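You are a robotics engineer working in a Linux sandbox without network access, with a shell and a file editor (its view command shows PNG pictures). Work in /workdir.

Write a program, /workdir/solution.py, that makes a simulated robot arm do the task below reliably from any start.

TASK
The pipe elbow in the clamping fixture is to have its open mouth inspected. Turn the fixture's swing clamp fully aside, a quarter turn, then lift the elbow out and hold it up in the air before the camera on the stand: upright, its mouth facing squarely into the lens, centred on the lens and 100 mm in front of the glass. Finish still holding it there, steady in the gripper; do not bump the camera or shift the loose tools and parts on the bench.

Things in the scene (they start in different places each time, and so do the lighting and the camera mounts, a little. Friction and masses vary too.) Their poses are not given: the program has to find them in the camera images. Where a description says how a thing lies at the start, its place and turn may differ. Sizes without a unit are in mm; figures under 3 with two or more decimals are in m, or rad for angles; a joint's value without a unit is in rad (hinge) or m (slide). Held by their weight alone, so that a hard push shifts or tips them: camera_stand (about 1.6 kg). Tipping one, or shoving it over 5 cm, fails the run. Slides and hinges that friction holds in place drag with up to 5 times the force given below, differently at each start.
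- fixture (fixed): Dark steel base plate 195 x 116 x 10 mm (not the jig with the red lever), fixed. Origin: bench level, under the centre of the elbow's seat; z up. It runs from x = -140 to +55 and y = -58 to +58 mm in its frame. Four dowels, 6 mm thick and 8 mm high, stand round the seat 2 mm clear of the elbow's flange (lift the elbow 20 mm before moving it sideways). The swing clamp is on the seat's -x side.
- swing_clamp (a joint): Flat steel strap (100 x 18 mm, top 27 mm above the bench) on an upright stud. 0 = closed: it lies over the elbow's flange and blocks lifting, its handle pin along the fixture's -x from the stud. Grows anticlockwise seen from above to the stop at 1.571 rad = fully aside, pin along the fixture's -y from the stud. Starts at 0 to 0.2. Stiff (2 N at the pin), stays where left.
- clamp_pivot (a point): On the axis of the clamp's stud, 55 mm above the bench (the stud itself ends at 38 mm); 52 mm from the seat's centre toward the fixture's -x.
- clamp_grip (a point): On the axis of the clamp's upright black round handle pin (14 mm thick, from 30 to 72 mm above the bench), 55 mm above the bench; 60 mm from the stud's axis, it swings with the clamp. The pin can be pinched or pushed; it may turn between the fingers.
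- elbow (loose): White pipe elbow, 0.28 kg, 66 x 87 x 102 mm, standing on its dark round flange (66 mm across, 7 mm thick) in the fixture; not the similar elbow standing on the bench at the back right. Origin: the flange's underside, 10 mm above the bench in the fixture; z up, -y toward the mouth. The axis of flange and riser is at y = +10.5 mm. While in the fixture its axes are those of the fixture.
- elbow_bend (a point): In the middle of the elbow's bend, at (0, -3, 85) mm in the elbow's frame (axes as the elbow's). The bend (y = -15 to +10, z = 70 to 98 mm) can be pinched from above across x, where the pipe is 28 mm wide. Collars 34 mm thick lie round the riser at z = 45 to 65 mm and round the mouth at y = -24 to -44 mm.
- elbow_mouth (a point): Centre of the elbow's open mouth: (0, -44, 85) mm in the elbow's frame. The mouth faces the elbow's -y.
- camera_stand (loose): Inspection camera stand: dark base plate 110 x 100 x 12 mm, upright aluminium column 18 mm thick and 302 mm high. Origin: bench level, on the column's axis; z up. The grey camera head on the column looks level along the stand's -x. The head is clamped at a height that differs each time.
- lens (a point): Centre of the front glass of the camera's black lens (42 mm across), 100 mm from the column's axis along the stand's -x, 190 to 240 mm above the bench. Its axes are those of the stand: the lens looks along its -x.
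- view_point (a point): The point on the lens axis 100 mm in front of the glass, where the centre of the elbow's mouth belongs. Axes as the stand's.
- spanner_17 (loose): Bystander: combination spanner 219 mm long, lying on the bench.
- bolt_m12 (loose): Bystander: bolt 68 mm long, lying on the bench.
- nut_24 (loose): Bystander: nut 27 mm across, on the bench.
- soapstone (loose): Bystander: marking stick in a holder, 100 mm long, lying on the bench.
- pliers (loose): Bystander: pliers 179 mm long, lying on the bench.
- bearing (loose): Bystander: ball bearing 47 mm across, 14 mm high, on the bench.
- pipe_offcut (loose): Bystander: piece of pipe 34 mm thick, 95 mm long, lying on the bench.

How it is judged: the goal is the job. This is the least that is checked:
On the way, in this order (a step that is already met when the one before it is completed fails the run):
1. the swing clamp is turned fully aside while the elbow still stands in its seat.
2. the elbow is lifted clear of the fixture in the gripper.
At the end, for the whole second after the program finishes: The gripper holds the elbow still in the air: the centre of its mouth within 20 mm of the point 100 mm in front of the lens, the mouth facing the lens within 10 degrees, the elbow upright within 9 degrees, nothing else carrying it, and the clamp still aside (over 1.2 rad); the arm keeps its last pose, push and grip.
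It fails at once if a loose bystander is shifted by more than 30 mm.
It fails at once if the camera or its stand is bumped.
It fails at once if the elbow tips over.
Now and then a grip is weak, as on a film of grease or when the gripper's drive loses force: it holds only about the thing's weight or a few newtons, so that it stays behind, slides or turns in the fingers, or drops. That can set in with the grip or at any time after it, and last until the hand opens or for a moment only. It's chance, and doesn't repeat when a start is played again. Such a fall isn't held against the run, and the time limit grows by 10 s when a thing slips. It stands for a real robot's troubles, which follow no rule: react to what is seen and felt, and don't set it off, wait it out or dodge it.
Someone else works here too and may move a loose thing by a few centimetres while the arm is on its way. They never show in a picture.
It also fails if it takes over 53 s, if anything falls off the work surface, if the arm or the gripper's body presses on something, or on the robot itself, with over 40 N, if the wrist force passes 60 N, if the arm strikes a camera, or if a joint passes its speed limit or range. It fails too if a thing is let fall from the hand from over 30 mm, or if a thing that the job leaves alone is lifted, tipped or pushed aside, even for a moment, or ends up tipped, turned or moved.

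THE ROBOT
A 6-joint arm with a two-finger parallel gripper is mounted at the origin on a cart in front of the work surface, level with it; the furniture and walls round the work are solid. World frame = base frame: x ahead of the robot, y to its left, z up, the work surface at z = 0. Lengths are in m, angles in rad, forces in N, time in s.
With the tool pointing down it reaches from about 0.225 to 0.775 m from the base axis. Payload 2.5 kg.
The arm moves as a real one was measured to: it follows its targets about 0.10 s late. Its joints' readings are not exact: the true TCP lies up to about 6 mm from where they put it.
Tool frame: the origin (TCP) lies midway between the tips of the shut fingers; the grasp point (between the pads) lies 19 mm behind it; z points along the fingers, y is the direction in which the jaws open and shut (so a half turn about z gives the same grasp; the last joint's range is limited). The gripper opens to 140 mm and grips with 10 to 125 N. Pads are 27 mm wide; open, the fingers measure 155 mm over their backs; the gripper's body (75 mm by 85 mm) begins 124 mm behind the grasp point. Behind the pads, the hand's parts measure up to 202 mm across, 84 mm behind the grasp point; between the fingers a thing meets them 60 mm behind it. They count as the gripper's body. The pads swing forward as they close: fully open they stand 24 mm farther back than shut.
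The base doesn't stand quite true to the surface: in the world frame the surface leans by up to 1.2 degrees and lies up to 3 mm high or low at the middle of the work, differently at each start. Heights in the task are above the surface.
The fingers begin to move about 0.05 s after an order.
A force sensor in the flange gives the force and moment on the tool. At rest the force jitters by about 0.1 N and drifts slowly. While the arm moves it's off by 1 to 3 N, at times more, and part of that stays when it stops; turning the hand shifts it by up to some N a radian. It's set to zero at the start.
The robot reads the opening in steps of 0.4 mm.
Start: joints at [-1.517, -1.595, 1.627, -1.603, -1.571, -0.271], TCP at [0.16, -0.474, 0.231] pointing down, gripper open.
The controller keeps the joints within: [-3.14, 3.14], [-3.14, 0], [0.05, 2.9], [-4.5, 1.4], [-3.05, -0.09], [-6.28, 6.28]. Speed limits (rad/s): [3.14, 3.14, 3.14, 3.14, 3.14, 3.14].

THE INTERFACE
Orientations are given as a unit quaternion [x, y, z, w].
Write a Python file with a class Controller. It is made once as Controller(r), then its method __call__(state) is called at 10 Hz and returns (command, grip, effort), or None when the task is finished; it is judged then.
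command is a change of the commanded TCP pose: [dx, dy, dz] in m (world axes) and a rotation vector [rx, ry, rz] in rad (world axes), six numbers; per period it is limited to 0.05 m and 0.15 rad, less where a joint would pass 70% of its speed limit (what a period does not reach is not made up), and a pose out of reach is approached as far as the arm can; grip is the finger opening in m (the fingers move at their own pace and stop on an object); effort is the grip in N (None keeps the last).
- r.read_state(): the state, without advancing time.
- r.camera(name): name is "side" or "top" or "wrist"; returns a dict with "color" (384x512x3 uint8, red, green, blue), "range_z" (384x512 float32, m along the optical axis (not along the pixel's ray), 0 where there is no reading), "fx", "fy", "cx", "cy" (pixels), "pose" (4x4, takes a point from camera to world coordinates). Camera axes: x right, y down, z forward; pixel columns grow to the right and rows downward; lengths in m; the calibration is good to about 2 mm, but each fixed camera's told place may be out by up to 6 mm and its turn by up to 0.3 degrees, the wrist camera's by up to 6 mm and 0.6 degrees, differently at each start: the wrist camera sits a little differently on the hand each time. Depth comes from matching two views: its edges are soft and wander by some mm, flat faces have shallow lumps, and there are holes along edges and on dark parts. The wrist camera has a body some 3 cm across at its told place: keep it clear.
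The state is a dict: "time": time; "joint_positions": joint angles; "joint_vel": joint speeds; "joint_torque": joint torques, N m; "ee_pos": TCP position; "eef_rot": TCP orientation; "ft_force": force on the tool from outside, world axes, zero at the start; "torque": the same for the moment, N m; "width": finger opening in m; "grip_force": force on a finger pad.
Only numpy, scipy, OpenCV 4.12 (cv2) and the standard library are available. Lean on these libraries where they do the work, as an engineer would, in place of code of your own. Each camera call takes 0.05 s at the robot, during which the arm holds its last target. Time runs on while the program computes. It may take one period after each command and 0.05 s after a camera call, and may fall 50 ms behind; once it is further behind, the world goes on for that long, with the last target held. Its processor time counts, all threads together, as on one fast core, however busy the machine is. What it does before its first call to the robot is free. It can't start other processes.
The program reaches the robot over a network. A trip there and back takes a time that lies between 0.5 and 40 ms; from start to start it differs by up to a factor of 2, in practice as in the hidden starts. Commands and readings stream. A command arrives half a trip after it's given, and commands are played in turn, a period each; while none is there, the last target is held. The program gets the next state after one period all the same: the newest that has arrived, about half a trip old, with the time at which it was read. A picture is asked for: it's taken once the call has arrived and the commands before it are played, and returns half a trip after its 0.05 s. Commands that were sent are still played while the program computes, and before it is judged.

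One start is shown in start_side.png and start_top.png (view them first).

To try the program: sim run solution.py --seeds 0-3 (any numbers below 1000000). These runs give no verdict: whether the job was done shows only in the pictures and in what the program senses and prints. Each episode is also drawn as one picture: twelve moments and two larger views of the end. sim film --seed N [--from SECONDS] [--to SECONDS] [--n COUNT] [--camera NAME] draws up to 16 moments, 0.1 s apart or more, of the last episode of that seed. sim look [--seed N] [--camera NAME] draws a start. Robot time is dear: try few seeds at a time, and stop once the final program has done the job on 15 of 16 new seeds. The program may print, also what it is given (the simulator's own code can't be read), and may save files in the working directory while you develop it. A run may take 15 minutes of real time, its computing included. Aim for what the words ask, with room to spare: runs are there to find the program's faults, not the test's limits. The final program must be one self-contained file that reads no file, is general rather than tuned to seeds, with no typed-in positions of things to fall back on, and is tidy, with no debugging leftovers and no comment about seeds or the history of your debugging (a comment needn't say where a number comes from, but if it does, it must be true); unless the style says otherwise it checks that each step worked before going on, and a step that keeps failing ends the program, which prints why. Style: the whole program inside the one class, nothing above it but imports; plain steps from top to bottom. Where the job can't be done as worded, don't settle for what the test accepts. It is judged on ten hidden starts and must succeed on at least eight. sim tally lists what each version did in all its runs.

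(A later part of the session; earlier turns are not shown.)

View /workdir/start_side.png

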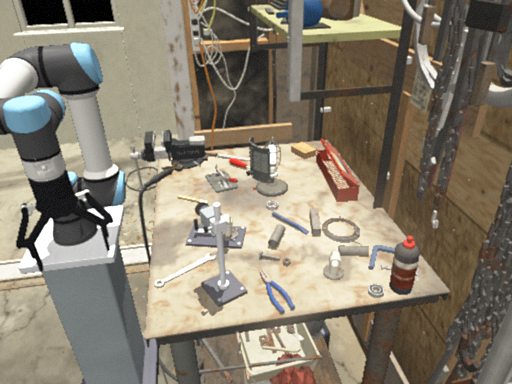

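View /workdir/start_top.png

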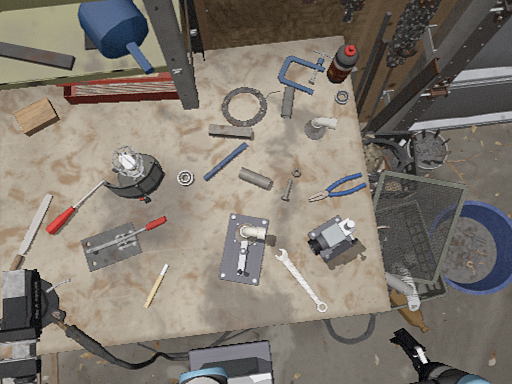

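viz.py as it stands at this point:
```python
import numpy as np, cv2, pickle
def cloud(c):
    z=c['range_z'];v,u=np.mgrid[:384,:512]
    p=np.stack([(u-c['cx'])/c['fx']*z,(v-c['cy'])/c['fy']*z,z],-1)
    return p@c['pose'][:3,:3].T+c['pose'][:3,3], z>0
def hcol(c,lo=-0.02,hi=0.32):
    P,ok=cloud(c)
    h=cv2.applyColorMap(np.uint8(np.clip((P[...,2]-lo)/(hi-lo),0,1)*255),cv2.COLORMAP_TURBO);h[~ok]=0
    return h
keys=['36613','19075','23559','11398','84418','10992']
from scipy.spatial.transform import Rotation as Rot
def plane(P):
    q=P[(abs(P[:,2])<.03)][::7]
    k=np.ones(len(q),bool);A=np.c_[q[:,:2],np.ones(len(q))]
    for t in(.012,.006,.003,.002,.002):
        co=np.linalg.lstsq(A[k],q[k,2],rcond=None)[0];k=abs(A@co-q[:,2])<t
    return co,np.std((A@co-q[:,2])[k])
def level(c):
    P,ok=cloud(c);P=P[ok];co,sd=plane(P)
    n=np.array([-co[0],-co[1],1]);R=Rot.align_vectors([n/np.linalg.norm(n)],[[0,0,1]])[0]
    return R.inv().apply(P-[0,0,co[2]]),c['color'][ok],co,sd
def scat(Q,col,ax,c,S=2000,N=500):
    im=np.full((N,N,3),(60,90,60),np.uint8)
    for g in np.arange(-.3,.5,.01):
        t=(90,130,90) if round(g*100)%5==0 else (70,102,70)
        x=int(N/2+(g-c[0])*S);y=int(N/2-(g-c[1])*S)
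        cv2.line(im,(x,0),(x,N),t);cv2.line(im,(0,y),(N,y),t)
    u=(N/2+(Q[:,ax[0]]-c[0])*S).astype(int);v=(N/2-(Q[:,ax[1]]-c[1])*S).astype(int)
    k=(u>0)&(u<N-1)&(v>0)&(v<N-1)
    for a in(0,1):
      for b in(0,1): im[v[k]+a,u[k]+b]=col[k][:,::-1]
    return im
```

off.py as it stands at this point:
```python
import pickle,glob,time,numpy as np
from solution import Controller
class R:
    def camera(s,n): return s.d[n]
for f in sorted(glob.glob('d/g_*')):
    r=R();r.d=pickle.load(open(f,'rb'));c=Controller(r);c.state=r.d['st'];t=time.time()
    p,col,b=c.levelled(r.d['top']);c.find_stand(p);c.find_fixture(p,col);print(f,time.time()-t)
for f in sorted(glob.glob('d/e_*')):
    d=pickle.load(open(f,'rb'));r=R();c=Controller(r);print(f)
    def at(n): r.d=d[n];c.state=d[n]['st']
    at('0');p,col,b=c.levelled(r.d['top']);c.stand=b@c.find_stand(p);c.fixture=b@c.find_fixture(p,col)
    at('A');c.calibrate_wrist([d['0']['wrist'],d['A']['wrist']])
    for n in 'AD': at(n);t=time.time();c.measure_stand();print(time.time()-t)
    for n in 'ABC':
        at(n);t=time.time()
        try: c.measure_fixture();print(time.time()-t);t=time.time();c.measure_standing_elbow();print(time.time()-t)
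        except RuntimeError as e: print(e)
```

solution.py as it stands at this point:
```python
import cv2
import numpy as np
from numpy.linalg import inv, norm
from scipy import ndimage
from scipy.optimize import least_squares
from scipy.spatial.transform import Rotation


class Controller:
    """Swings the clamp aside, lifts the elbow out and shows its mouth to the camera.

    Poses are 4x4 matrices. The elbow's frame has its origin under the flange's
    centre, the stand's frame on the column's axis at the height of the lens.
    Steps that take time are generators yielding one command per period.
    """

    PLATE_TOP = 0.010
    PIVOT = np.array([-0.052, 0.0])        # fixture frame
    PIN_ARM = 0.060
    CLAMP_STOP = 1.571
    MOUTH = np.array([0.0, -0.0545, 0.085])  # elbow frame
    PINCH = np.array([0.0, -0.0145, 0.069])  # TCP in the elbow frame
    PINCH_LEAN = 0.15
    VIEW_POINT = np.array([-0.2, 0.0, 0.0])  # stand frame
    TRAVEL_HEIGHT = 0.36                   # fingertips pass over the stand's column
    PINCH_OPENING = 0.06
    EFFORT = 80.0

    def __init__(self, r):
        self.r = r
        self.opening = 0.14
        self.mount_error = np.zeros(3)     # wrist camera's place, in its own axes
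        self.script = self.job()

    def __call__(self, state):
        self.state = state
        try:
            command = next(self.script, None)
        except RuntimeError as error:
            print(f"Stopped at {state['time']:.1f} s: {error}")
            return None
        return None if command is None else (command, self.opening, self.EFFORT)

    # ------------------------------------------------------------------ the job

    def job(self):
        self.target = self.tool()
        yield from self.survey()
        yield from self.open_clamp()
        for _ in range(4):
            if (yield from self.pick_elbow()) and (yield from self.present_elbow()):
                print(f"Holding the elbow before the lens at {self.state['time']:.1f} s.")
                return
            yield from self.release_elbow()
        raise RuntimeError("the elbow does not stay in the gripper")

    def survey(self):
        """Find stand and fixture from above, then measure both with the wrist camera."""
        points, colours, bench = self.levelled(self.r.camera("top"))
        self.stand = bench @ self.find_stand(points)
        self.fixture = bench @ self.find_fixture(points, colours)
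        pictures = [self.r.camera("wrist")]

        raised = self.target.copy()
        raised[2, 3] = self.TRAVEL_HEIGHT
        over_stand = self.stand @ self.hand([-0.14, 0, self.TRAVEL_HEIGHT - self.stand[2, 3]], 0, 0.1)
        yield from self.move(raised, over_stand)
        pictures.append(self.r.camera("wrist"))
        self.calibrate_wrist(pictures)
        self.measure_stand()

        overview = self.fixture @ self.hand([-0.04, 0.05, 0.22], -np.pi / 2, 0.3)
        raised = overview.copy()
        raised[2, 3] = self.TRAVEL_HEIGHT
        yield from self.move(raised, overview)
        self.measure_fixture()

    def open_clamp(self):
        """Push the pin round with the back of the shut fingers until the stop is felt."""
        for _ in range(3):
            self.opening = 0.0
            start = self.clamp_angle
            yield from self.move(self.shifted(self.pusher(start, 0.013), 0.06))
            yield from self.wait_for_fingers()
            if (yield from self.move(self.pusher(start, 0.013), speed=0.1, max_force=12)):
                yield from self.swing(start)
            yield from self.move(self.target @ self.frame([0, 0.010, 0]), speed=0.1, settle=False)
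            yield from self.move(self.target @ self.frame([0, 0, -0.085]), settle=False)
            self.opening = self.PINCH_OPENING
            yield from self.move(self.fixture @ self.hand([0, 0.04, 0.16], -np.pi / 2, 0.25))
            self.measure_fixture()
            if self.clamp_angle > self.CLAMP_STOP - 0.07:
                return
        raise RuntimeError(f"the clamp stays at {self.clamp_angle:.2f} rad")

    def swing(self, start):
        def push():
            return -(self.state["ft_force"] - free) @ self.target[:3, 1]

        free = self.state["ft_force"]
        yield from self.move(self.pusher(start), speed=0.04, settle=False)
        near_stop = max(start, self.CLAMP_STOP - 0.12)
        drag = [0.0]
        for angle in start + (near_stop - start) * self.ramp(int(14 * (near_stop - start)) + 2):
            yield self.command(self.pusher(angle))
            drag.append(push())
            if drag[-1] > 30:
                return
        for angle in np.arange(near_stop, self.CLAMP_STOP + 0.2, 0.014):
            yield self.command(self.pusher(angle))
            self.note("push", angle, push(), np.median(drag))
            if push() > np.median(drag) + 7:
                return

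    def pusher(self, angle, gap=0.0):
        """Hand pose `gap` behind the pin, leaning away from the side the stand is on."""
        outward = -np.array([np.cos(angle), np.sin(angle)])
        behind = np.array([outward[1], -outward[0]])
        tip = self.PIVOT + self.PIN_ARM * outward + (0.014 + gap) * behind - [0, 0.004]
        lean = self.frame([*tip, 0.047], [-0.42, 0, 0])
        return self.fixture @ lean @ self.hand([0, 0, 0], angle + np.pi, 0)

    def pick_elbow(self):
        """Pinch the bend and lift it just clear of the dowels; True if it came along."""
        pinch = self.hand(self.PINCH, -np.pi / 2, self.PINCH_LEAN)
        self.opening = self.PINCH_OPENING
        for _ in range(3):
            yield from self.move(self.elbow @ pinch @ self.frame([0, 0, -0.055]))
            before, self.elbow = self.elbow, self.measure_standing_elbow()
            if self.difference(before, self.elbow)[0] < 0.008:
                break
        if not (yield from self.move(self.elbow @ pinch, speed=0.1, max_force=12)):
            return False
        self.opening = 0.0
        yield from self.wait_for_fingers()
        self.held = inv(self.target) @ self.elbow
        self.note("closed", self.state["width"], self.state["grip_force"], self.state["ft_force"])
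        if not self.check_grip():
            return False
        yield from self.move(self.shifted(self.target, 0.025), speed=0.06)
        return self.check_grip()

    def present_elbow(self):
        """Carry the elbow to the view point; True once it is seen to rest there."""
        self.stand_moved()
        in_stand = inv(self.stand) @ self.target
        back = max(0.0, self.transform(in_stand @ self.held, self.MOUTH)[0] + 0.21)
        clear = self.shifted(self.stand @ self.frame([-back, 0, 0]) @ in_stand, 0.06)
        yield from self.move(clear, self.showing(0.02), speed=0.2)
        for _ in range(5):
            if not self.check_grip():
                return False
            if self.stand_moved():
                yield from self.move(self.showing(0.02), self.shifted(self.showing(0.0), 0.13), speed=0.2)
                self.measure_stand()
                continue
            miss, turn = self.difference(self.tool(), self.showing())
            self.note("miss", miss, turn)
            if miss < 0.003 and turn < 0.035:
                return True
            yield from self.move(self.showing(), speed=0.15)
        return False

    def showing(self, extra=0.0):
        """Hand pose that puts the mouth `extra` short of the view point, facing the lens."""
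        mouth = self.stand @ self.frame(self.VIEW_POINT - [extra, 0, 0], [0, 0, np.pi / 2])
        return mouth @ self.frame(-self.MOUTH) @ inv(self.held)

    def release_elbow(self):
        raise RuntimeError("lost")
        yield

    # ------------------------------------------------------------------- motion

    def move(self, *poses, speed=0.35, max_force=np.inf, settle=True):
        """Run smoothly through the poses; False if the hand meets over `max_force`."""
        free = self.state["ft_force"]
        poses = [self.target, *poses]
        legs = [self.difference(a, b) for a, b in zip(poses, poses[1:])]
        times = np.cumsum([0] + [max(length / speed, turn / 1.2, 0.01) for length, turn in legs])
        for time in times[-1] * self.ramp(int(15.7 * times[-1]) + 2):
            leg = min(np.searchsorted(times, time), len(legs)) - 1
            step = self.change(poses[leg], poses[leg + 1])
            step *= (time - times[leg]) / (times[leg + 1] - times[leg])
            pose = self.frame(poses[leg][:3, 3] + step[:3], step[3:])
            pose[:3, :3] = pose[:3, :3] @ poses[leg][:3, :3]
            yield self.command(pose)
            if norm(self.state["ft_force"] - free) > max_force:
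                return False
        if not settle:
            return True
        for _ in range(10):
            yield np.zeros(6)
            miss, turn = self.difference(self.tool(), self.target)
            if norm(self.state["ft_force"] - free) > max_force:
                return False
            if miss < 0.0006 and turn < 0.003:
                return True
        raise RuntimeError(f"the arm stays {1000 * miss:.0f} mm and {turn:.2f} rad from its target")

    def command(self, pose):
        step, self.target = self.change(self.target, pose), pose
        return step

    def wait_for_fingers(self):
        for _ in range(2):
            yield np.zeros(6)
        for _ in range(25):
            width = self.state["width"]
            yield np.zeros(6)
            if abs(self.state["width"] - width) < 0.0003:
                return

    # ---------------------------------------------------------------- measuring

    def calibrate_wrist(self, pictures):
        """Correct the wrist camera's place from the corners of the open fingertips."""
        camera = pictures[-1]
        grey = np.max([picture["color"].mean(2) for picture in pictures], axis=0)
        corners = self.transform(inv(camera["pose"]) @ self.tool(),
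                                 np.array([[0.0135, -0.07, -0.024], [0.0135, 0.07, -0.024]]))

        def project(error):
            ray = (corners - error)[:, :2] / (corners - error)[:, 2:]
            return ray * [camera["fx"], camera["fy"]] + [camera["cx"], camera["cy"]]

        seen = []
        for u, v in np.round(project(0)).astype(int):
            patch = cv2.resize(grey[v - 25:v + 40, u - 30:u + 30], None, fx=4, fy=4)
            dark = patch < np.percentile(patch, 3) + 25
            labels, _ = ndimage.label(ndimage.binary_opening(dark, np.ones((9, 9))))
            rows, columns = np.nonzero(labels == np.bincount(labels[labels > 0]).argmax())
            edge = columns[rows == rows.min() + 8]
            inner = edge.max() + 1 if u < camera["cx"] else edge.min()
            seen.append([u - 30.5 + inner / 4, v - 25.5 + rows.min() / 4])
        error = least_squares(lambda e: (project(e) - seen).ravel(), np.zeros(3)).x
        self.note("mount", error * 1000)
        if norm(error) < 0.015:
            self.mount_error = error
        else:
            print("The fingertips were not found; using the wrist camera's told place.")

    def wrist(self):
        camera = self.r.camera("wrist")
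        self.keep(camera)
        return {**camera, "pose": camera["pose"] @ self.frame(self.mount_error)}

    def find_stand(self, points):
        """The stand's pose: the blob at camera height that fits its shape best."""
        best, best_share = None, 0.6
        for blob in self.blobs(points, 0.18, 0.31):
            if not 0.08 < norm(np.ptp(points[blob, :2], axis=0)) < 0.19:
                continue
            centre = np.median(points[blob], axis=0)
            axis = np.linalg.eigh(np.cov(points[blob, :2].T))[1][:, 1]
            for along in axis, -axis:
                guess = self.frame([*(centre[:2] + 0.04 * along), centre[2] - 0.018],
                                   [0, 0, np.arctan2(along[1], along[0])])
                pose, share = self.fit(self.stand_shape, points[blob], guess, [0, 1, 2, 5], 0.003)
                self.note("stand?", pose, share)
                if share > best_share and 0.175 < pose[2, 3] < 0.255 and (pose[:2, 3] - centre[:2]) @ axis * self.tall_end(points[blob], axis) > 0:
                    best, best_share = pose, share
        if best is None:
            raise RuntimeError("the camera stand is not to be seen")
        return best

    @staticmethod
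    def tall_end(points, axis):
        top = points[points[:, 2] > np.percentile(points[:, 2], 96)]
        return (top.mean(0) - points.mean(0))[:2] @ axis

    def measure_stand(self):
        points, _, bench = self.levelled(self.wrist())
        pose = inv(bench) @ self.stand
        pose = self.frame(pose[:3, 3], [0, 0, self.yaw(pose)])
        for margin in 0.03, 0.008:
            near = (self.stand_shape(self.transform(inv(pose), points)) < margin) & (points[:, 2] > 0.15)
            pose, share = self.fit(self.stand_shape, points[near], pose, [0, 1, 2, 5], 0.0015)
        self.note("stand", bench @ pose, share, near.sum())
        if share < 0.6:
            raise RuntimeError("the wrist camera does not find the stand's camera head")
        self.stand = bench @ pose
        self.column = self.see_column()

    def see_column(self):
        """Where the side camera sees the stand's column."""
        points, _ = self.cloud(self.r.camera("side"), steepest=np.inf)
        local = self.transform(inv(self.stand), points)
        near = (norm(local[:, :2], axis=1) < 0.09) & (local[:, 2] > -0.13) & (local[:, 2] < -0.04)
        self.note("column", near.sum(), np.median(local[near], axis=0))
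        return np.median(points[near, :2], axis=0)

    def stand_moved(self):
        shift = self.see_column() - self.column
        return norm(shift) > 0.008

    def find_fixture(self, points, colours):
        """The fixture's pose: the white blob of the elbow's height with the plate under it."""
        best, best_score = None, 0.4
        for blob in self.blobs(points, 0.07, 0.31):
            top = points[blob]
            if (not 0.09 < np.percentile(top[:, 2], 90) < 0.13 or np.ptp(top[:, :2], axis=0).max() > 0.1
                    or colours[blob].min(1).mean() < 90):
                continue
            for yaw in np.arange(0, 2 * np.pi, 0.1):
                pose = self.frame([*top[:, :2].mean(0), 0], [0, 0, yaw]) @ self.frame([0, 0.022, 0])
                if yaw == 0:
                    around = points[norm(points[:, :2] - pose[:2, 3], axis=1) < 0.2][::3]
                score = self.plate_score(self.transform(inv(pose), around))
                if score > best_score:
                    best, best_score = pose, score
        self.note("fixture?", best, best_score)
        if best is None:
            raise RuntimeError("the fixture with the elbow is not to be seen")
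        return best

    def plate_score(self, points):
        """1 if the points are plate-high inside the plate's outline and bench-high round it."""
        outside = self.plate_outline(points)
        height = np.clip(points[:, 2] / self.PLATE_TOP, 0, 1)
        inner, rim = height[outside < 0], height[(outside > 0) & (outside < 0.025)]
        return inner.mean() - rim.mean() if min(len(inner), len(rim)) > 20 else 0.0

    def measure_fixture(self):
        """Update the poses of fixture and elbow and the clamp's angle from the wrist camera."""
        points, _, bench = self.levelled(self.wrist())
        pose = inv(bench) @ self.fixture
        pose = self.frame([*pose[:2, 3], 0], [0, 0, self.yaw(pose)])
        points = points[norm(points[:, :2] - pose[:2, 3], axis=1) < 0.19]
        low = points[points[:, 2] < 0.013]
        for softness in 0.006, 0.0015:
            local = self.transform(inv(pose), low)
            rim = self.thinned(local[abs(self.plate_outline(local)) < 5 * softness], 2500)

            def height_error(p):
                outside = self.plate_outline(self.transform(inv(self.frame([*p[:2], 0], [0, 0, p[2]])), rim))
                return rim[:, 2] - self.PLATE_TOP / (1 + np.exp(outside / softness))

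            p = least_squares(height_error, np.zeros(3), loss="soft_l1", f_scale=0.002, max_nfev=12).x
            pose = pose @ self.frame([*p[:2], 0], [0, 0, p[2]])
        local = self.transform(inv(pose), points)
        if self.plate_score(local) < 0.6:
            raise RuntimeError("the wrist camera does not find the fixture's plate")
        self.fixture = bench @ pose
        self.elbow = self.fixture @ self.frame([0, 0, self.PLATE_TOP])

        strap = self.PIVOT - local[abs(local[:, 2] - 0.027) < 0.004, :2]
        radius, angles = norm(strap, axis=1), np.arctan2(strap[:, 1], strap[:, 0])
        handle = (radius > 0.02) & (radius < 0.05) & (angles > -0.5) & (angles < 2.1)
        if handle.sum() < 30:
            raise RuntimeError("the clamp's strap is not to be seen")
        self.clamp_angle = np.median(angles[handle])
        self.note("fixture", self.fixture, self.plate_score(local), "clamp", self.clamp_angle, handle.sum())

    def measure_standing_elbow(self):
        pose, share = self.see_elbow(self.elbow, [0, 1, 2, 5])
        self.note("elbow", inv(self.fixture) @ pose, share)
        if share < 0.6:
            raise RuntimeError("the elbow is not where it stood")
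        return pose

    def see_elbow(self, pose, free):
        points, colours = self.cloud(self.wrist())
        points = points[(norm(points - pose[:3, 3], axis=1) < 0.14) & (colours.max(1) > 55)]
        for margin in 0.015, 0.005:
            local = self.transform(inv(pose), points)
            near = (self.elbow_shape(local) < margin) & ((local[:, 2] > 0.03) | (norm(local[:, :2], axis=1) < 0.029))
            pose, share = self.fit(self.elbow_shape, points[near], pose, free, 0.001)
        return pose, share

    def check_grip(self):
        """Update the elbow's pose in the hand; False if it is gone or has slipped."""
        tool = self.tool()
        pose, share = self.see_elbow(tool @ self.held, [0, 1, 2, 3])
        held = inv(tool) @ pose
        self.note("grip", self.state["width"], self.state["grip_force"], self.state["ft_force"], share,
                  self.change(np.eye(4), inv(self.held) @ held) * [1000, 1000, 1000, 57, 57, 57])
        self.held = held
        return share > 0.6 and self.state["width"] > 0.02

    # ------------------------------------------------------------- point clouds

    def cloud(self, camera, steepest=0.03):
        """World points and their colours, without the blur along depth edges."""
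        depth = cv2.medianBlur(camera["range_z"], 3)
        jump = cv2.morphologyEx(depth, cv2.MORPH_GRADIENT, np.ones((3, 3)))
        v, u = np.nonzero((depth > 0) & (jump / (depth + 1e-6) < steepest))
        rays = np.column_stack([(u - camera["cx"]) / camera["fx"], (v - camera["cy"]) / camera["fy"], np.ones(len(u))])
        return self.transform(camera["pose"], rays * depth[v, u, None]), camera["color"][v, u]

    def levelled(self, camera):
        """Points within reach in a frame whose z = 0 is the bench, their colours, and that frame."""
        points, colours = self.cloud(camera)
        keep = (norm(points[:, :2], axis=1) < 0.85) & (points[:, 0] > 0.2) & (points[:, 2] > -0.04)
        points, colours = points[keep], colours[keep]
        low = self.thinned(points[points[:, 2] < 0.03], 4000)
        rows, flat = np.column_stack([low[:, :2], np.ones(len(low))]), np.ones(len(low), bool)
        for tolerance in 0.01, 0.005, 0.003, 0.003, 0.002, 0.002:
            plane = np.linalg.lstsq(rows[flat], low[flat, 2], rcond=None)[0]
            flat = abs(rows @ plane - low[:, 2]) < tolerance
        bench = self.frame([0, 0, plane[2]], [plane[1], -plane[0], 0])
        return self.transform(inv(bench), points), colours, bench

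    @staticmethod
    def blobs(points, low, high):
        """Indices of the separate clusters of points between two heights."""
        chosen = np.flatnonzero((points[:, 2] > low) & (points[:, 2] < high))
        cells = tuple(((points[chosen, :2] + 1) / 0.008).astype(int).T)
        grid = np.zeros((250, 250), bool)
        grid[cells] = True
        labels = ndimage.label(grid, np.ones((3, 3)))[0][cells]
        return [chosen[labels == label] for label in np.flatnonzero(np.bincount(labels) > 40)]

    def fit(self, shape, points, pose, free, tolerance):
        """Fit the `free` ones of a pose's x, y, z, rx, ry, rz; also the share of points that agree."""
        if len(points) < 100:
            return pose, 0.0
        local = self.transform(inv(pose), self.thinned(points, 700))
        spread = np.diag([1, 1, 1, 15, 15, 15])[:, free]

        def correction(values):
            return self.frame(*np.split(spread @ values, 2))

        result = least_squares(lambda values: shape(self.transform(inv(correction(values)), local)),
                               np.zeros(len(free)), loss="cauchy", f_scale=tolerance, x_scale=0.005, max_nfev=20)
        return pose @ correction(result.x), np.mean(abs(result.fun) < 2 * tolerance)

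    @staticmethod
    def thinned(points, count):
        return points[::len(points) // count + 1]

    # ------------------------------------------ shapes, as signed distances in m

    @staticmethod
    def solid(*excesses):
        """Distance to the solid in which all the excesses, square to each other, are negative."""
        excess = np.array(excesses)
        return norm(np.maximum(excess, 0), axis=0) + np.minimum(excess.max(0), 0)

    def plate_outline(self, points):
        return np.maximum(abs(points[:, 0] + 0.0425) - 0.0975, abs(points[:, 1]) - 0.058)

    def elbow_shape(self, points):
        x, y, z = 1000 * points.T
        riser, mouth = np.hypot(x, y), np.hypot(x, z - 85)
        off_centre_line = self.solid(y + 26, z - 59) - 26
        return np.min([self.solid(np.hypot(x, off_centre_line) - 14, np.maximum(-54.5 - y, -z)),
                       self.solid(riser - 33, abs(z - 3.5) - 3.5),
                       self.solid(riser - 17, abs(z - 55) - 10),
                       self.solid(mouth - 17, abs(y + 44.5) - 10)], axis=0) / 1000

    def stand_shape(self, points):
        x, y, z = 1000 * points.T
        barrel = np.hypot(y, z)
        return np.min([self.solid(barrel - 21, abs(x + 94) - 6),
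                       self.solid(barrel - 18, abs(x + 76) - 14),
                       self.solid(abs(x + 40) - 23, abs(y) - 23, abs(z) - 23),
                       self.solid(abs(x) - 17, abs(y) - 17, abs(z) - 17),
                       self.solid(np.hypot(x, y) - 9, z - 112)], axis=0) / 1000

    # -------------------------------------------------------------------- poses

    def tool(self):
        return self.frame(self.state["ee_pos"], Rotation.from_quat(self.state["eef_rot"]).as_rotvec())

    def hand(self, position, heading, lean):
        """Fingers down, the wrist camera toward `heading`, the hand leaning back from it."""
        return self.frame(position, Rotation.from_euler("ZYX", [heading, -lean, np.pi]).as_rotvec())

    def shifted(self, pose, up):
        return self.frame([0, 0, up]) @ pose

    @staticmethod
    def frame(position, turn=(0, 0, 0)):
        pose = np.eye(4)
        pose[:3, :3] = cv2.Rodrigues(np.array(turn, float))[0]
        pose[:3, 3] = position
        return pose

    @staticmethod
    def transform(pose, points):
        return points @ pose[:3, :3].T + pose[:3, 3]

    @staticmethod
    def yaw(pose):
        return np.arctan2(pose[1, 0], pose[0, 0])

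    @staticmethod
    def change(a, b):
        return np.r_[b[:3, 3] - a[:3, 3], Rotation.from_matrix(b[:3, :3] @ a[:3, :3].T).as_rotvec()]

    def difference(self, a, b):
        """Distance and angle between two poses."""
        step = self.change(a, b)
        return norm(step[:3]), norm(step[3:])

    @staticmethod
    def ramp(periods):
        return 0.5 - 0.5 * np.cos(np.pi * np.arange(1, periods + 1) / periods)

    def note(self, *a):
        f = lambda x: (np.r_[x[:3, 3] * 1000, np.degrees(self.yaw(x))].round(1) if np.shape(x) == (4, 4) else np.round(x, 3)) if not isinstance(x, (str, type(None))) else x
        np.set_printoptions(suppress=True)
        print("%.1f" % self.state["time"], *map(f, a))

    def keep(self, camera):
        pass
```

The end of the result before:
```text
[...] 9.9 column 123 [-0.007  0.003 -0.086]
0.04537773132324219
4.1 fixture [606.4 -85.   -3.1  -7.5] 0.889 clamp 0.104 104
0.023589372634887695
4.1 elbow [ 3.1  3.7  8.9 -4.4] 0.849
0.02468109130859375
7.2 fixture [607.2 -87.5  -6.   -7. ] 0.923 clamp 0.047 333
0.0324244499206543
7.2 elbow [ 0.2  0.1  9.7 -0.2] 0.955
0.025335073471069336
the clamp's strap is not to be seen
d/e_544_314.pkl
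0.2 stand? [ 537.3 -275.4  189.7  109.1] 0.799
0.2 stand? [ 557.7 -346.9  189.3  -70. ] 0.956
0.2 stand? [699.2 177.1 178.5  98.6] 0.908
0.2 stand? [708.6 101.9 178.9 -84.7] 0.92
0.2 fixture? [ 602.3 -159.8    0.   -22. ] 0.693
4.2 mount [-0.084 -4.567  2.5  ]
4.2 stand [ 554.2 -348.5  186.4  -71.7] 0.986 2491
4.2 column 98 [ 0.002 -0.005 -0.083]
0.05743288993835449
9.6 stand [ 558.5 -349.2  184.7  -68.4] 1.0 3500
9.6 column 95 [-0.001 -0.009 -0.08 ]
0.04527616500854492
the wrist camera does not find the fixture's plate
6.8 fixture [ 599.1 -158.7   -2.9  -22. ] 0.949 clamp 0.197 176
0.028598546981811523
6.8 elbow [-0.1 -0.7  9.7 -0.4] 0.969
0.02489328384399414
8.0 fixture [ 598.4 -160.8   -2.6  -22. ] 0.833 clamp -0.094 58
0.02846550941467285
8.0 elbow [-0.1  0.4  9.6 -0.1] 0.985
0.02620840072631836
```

```bash
cd /workdir; cat > off2.py <<'E'
import pickle,glob,time,numpy as np
from solution import Controller
from viz import *
from numpy.linalg import inv
class R:
    def camera(s,n): return s.d[n]
rows=[]
for f in sorted(glob.glob('d/e_*')):
    d=pickle.load(open(f,'rb'));r=R();c=Controller(r);c.note=lambda *a:None
    def at(n): r.d=d[n];c.state=d[n]['st']
    at('0');p,col,b=c.levelled(r.d['top']);c.stand=b@c.find_stand(p);c.fixture=b@c.find_fixture(p,col)
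    at('A');c.calibrate_wrist([d['0']['wrist'],d['A']['wrist']]);c.measure_stand()
    row=[]
    for n,T in (('A',c.stand),('E',c.stand),('B',c.fixture)):
        at(n);p,col,b=c.levelled(c.wrist());T=inv(b)@T;T=c.frame([*T[:2,3],0],[0,0,c.yaw(T)]);Q=c.transform(inv(T),p);m=Q[:,2]<.04
        hc=cv2.applyColorMap(np.uint8(np.clip(Q[:,2]/.03,0,1)*255)[:,None],cv2.COLORMAP_TURBO)[:,0,::-1]
        row.append(scat(Q[m],hc[m],(0,1),(-.03,0),2000))
    at('E');p,col,b=c.levelled(r.d['side']);Q=c.transform(inv(inv(b)@c.stand),p);m=(abs(Q[:,1])<.05)
    row.append(scat(Q[m],col[m],(0,2),(-.03,-.07),1500))
    rows.append(np.hstack(row))
cv2.imwrite('a.png',np.vstack(rows))
E
python3 off2.py
```

View /workdir/a.png

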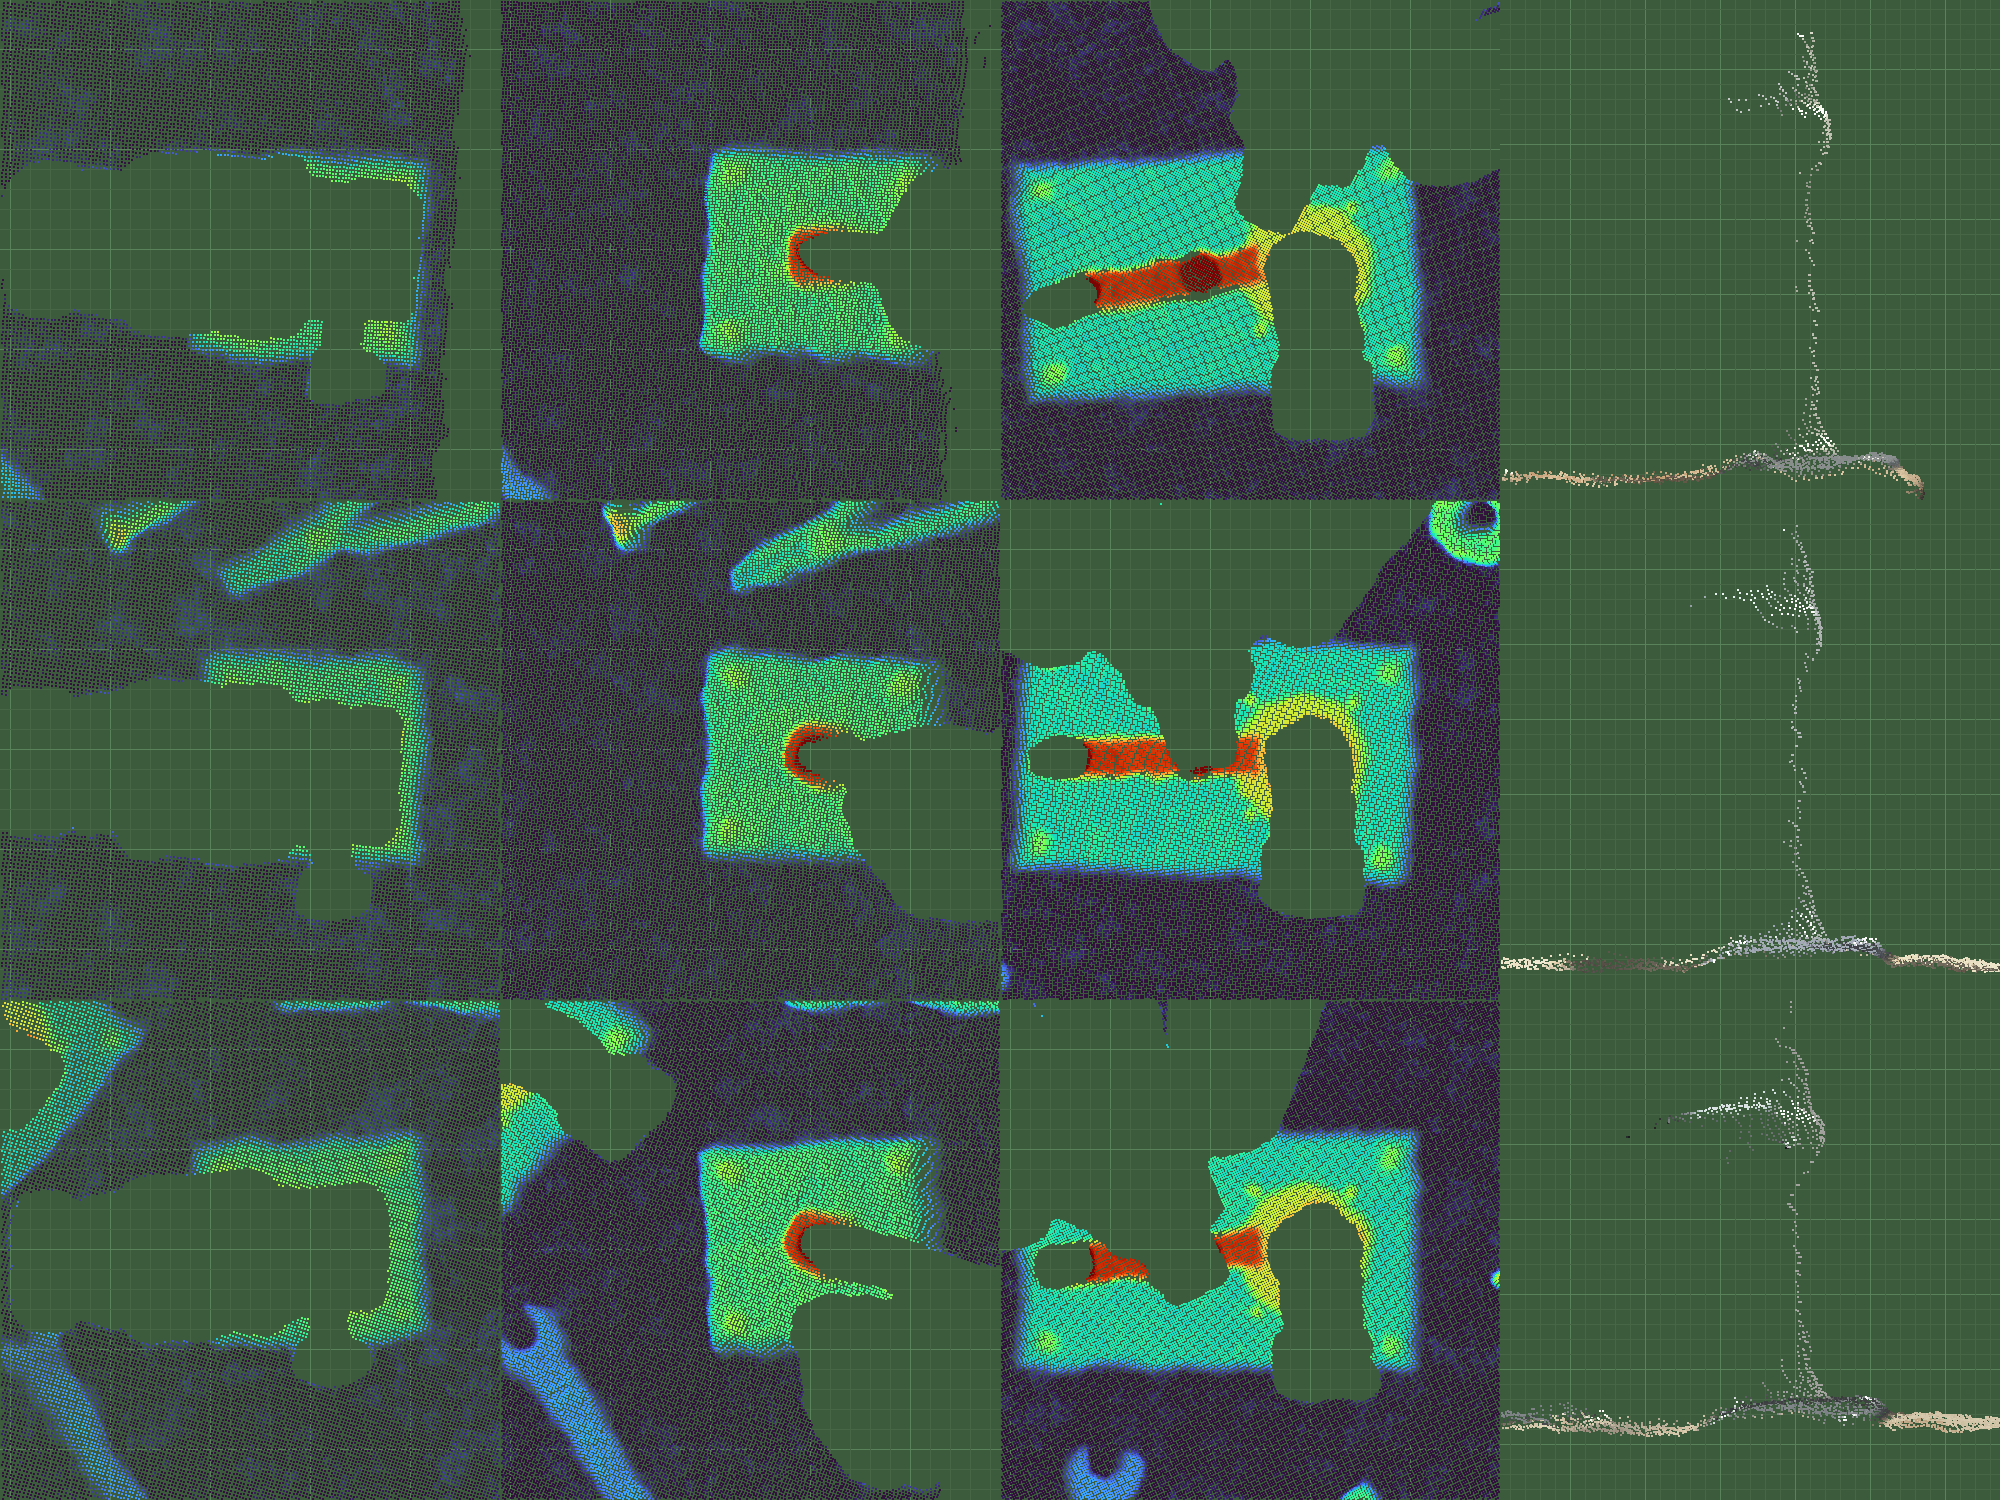

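```bash
cd /workdir; cat > ed.py <<'E'
import re
def sub(s,name,new):
    m=re.search(r'(    @staticmethod\n)?    def %s\(.*?\n(?=\n    (def|@|#)|\Z)'%name,s,re.S)
    assert m,name
    return s[:m.start()]+new.strip('\n')+'\n'+s[m.end():] if new else s[:m.start()]+s[m.end()+1:]
def rep(s,a,b):
    assert s.count(a)==1,(a,s.count(a))
    return s.replace(a,b)
E
cat > p1.py <<'E'
from ed import *
s=open('solution.py').read()
s=rep(s,"    PLATE_TOP = 0.010\n","""    FIXTURE_PLATE = (-0.140, 0.055, 0.058, 0.010)  # x from, x to, half width, top
    STAND_PLATE = (-0.055, 0.055, 0.050, 0.012)
""")
s=sub(s,'find_stand','''
    def find_stand(self, points):
        """The stand's pose: a blob shaped like the camera head, the column rising at one end."""
        for blob in sorted(self.blobs(points, 0.18, 0.32), key=lambda blob: -points[blob, 2].max()):
            head = points[blob]
            if not 0.08 < norm(np.ptp(head[:, :2], axis=0)) < 0.2:
                continue
            centre = np.median(head, axis=0)
            back = head[np.argsort(head[:, 2])[-6:]].mean(0) - centre
            guess = self.frame(centre - [0, 0, 0.018], [0, 0, np.arctan2(back[1], back[0])])
            pose, share = self.fit(self.stand_shape, head, guess @ self.frame([0.04, 0, 0]), [0, 1, 2, 5], 0.003)
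            self.note("stand?", pose, share, head[:, 2].max())
            if share > 0.7 and 0.175 < pose[2, 3] < 0.255:
                return pose
        raise RuntimeError("the camera stand is not to be seen")
''')
s=sub(s,'tall_end','')
s=sub(s,'see_column','')
s=sub(s,'measure_stand','''
    def measure_stand(self):
        """Update the stand's pose: its place from the camera head, its turn from the base plate."""
        points, _, bench = self.levelled(self.wrist())
        head = points[points[:, 2] > 0.15]
        pose = self.on_bench(inv(bench) @ self.stand) @ self.frame([0, 0, (inv(bench) @ self.stand)[2, 3]])
        for margin, tolerance in (0.06, 0.01), (0.015, 0.0015):
            head = head[self.stand_shape(self.transform(inv(pose), head)) < margin]
            pose, _ = self.fit(self.stand_shape, head, pose, [0, 1, 2, 5], tolerance)
        base, score = self.fit_plate(self.STAND_PLATE, points, pose)
        self.note("stand head", pose, "base", base, score)
        if score > 0.6 and self.difference(base, self.on_bench(pose))[1] < 0.15:
            pose[:3, :3] = base[:3, :3]
        pose, share = self.fit(self.stand_shape, head, pose, [0, 1, 2], 0.0015)
        self.note("stand", bench @ pose, share, len(head))
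        if share < 0.6:
            raise RuntimeError("the wrist camera does not find the stand's camera head")
        self.stand = bench @ pose
''')
s=sub(s,'stand_moved','''
    def stand_in_place(self):
        """Whether the stand's base plate is seen where it is thought to be."""
        points, _, bench = self.levelled(self.wrist())
        expected = self.on_bench(inv(bench) @ self.stand)
        base, score = self.fit_plate(self.STAND_PLATE, points, expected)
        shift, turn = self.difference(base, expected)
        self.note("base", inv(expected) @ base, score)
        return score > 0.6 and shift < 0.008 and turn < 0.06
''')
s=sub(s,'find_fixture','''
    def find_fixture(self, points, colours):
        """The fixture's pose: the white blob of the elbow's height with the plate under it."""
        best, best_score = None, 0.4
        for blob in self.blobs(points, 0.07, 0.32):
            top = points[blob]
            if (not 0.085 < np.percentile(top[:, 2], 90) < 0.13 or np.ptp(top[:, :2], axis=0).max() > 0.11
                    or colours[blob].min(1).mean() < 90):
                continue
            centre = top[:, :2].mean(0)
            around = self.thinned(points[norm(points[:, :2] - centre, axis=1) < 0.2], 4000)
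            for yaw in np.arange(0, 2 * np.pi, 0.1):
                pose = self.frame([*centre, 0], [0, 0, yaw]) @ self.frame([0, 0.022, 0])
                score = self.plate_score(self.FIXTURE_PLATE, self.transform(inv(pose), around))
                if score > best_score:
                    best, best_score = pose, score
        self.note("fixture?", best, best_score)
        if best is None:
            raise RuntimeError("the fixture with the elbow is not to be seen")
        return best
''')
s=sub(s,'plate_score','''
    def plate_score(self, plate, points):
        """1 if the points are plate-high inside the plate's outline and bench-high round it."""
        points = points[points[:, 2] < 0.12]
        outside = self.plate_outline(plate, points)
        height = np.clip(points[:, 2] / plate[3], 0, 1)
        inner, rim = height[outside < 0], height[(outside > 0) & (outside < 0.025)]
        return inner.mean() - rim.mean() if min(len(inner), len(rim)) > 50 else 0.0

    def fit_plate(self, plate, points, pose):
        """Fit a base plate's outline to the step in height; also its score."""
        pose = self.on_bench(pose)
        points = points[norm(points[:, :2] - pose[:2, 3], axis=1) < 0.19]
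        low = points[points[:, 2] < plate[3] + 0.003]
        for softness in 0.005, 0.0015:
            local = self.transform(inv(pose), low)
            rim = self.thinned(local[abs(self.plate_outline(plate, local)) < 5 * softness], 2500)
            if len(rim) < 100:
                return pose, 0.0

            def correction(values):
                return self.frame([*values[:2], 0], [0, 0, 15 * values[2]])

            def height_error(values):
                outside = self.plate_outline(plate, self.transform(inv(correction(values)), rim))
                return rim[:, 2] - plate[3] * expit(-outside / softness)

            pose = pose @ correction(least_squares(height_error, np.zeros(3), loss="soft_l1", f_scale=0.002,
                                                   x_scale=0.005, max_nfev=15).x)
        return pose, self.plate_score(plate, self.transform(inv(pose), points))
''')
a=s.index('        pose = inv(bench) @ self.fixture\n');b=s.index('        strap = self.PIVOT')
s=s[:a]+'''        pose, score = self.fit_plate(self.FIXTURE_PLATE, points, inv(bench) @ self.fixture)
        if score < 0.6:
            raise RuntimeError("the wrist camera does not find the fixture's plate")
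        self.fixture = bench @ pose
        self.elbow = self.fixture @ self.frame([0, 0, self.FIXTURE_PLATE[3]])

        local = self.transform(inv(pose), points)
'''+s[b:]
s=rep(s,'self.plate_score(local), "clamp"','score, "clamp"')
s=sub(s,'plate_outline','''
    @staticmethod
    def plate_outline(plate, points):
        return np.max([plate[0] - points[:, 0], points[:, 0] - plate[1], abs(points[:, 1]) - plate[2]], axis=0)
''')
s=rep(s,'    def shifted(','''    def on_bench(self, pose):
        return self.frame([*pose[:2, 3], 0], [0, 0, self.yaw(pose)])

    def shifted(''')
s=rep(s,'from scipy.spatial.transform import Rotation\n','from scipy.spatial.transform import Rotation\nfrom scipy.special import expit\n')
s=rep(s,'self.levelled(self.r.camera("top"))','self.levelled(self.r.camera("top"), steepest=np.inf)')
s=rep(s,'def levelled(self, camera):','def levelled(self, camera, steepest=0.03):')
s=rep(s,'points, colours = self.cloud(camera)','points, colours = self.cloud(camera, steepest)')
s=rep(s,"        self.stand_moved()\n        in_stand","        in_stand")
s=rep(s,"if self.stand_moved():","if not self.stand_in_place():")
s=rep(s,"[-0.14, 0, self.TRAVEL_HEIGHT - self.stand[2, 3]], 0, 0.1)","[-0.17, 0, self.TRAVEL_HEIGHT - self.stand[2, 3]], 0, 0.35)")
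s=rep(s,"self.showing(0.02), speed=0.2)\n        for","self.showing(), speed=0.2)\n        for")
s=rep(s,"self.showing(0.02), self.shifted(self.showing(0.0), 0.13)","self.shifted(self.showing(), 0.15)")
s=rep(s,"    def keep(self, camera):\n        pass\n",'''    def keep(self, camera):
        import pickle, os
        if not hasattr(self, "key"):
            self.key = "%.0f_%.0f" % (self.stand[0, 3] * 1000, -self.stand[1, 3] * 1000)
            print("key", self.key)
        if os.path.isdir("/workdir/k"):
            pickle.dump((camera, self.state, self.mount_error), open("/workdir/k/%s_%05.1f.pkl" % (self.key, self.state["time"]), "wb"))
''')
open('solution.py','w').write(s)
E
python3 p1.py; sed -i "s/c.levelled(r.d\['top'\])/c.levelled(r.d['top'],np.inf)/" off.py; sed -i "s/    for n in 'ABC':/    at('E');c.stand_in_place()\n    for n in 'BC':/" off.py; OMP_NUM_THREADS=1 python3 off.py; mkdir -p k
```

```text
0.0 stand? [ 447.5 -318.   240.1  -81.1] 0.909 0.295
0.0 fixture? [ 621.7 -140.6    0.   -16.2] 0.688
d/g_10992.pkl 0.04403805732727051
0.0 stand? [ 523.4 -370.2  209.7  -79.7] 0.958 0.293
0.0 fixture? [ 576.4 -137.5    0.   -33.4] 0.703
d/g_11398.pkl 0.03734397888183594
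0.0 stand? [ 484.3 -438.2  227.1  -88.7] 0.939 0.291
0.0 fixture? [564.  -51.8   0.   28.6] 0.679
d/g_19075.pkl 0.04002642631530762
0.0 stand? [ 551.8 -365.5  222.8  -74. ] 0.958 0.292
0.0 fixture? [612.1 -86.    0.   -4.8] 0.672
d/g_23559.pkl 0.03756380081176758
0.0 stand? [ 562.1 -349.2  190.4  -67.5] 0.946 0.288
0.0 fixture? [ 602.9 -164.3    0.   -27.7] 0.755
d/g_36613.pkl 0.03981208801269531
0.0 stand? [ 450.8 -444.   229.8  -79.4] 0.915 0.295
0.0 fixture? [558.4 -21.8   0.  -44.9] 0.71
d/g_84418.pkl 0.03507399559020996
d/e_485_394.pkl
0.2 stand? [ 488.3 -432.9  228.5  -83.9] 0.944 0.288
0.2 fixture? [563.6 -48.8   0.   28.6] 0.666
3.7 mount [ 5.185 -3.437  2.737]
key 492_434
3.7 stand head [ 484.8 -443.6  229.4  -91.3] base [ 489.5 -443.3    0.   -88. ] 0.827
3.7 stand [ 493.7 -445.8  223.9  -88. ] 0.935 3472
0.060134172439575195
10.4 stand head [ 486.9 -445.4  229.6  -88.3] base [ 488.2 -446.1    0.   -87.9] 0.868
10.4 stand [ 494.2 -447.3  222.   -87.9] 1.0 3253
0.04350471496582031
11.6 base [1.5 1.2 0.  0.3] 0.909
7.4 fixture [563.  -56.9  -6.7  31.7] 0.93 clamp 0.112 354
0.03646683692932129
7.4 elbow [ 0.2  0.2 10.  -0. ] 0.984
0.026861906051635742
8.6 fixture [562.2 -58.3  -6.1  31.8] 0.932 clamp 0.108 382
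0.0412137508392334
8.6 elbow [ 1.2 -0.4  9.8 -1.6] 0.991
0.028949737548828125
d/e_542_327.pkl
0.2 stand? [ 551.2 -363.6  222.4  -76.4] 0.933 0.293
0.2 fixture? [614.5 -87.3   0.  -10.5] 0.694
4.1 mount [-0.401 -4.821  0.156]
key 550_367
4.1 stand head [ 537.7 -362.2  222.9  -89.4] base [ 543.1 -362.5    0.   -85.1] 0.841
4.1 stand [ 545.6 -366.9  213.6  -85.1] 0.927 3020
0.062072038650512695
9.9 stand head [ 539.2 -364.4  222.9  -86.6] base [ 540.7 -365.7    0.   -85.6] 0.885
9.9 stand [ 543.8 -368.8  212.   -85.6] 0.983 3627
0.045968055725097656
11.1 base [1.3 1.2 0.  1. ] 0.905
7.2 fixture [607.2 -87.5  -6.   -7. ] 0.933 clamp 0.047 333
0.036830902099609375
7.2 elbow [ 0.2  0.1  9.7 -0.2] 0.962
0.02719593048095703
the clamp's strap is not to be seen
d/e_544_314.pkl
0.2 stand? [ 560.  -345.2  189.5  -67.9] 0.938 0.286
0.2 fixture? [ 602.4 -161.4    0.   -22. ] 0.69
4.2 mount [-0.084 -4.567  2.5  ]
key 560_348
4.2 stand head [ 555.4 -343.9  190.8  -71.1] base [ 559.  -343.4    0.   -69.5] 0.859
4.2 stand [ 556.  -347.4  186.4  -69.5] 0.982 2504
0.050454139709472656
9.6 stand head [ 556.7 -345.6  191.1  -68.4] base [ 556.4 -346.3    0.   -69.5] 0.887
9.6 stand [ 557.8 -349.4  184.7  -69.5] 0.993 3514
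0.04328322410583496
10.9 base [1.1 0.2 0.  1.1] 0.911
6.8 fixture [ 599.1 -158.7   -2.9  -22. ] 0.935 clamp 0.197 176
0.03356122970581055
6.8 elbow [-0.3 -0.6  9.7 -0.1] 0.972
0.02626943588256836
8.0 fixture [ 598.4 -160.8   -2.6  -22. ] 0.94 clamp -0.102 57
0.033521413803100586
8.0 elbow [-0.1  0.5  9.6 -0. ] 0.987
0.02673029899597168
```

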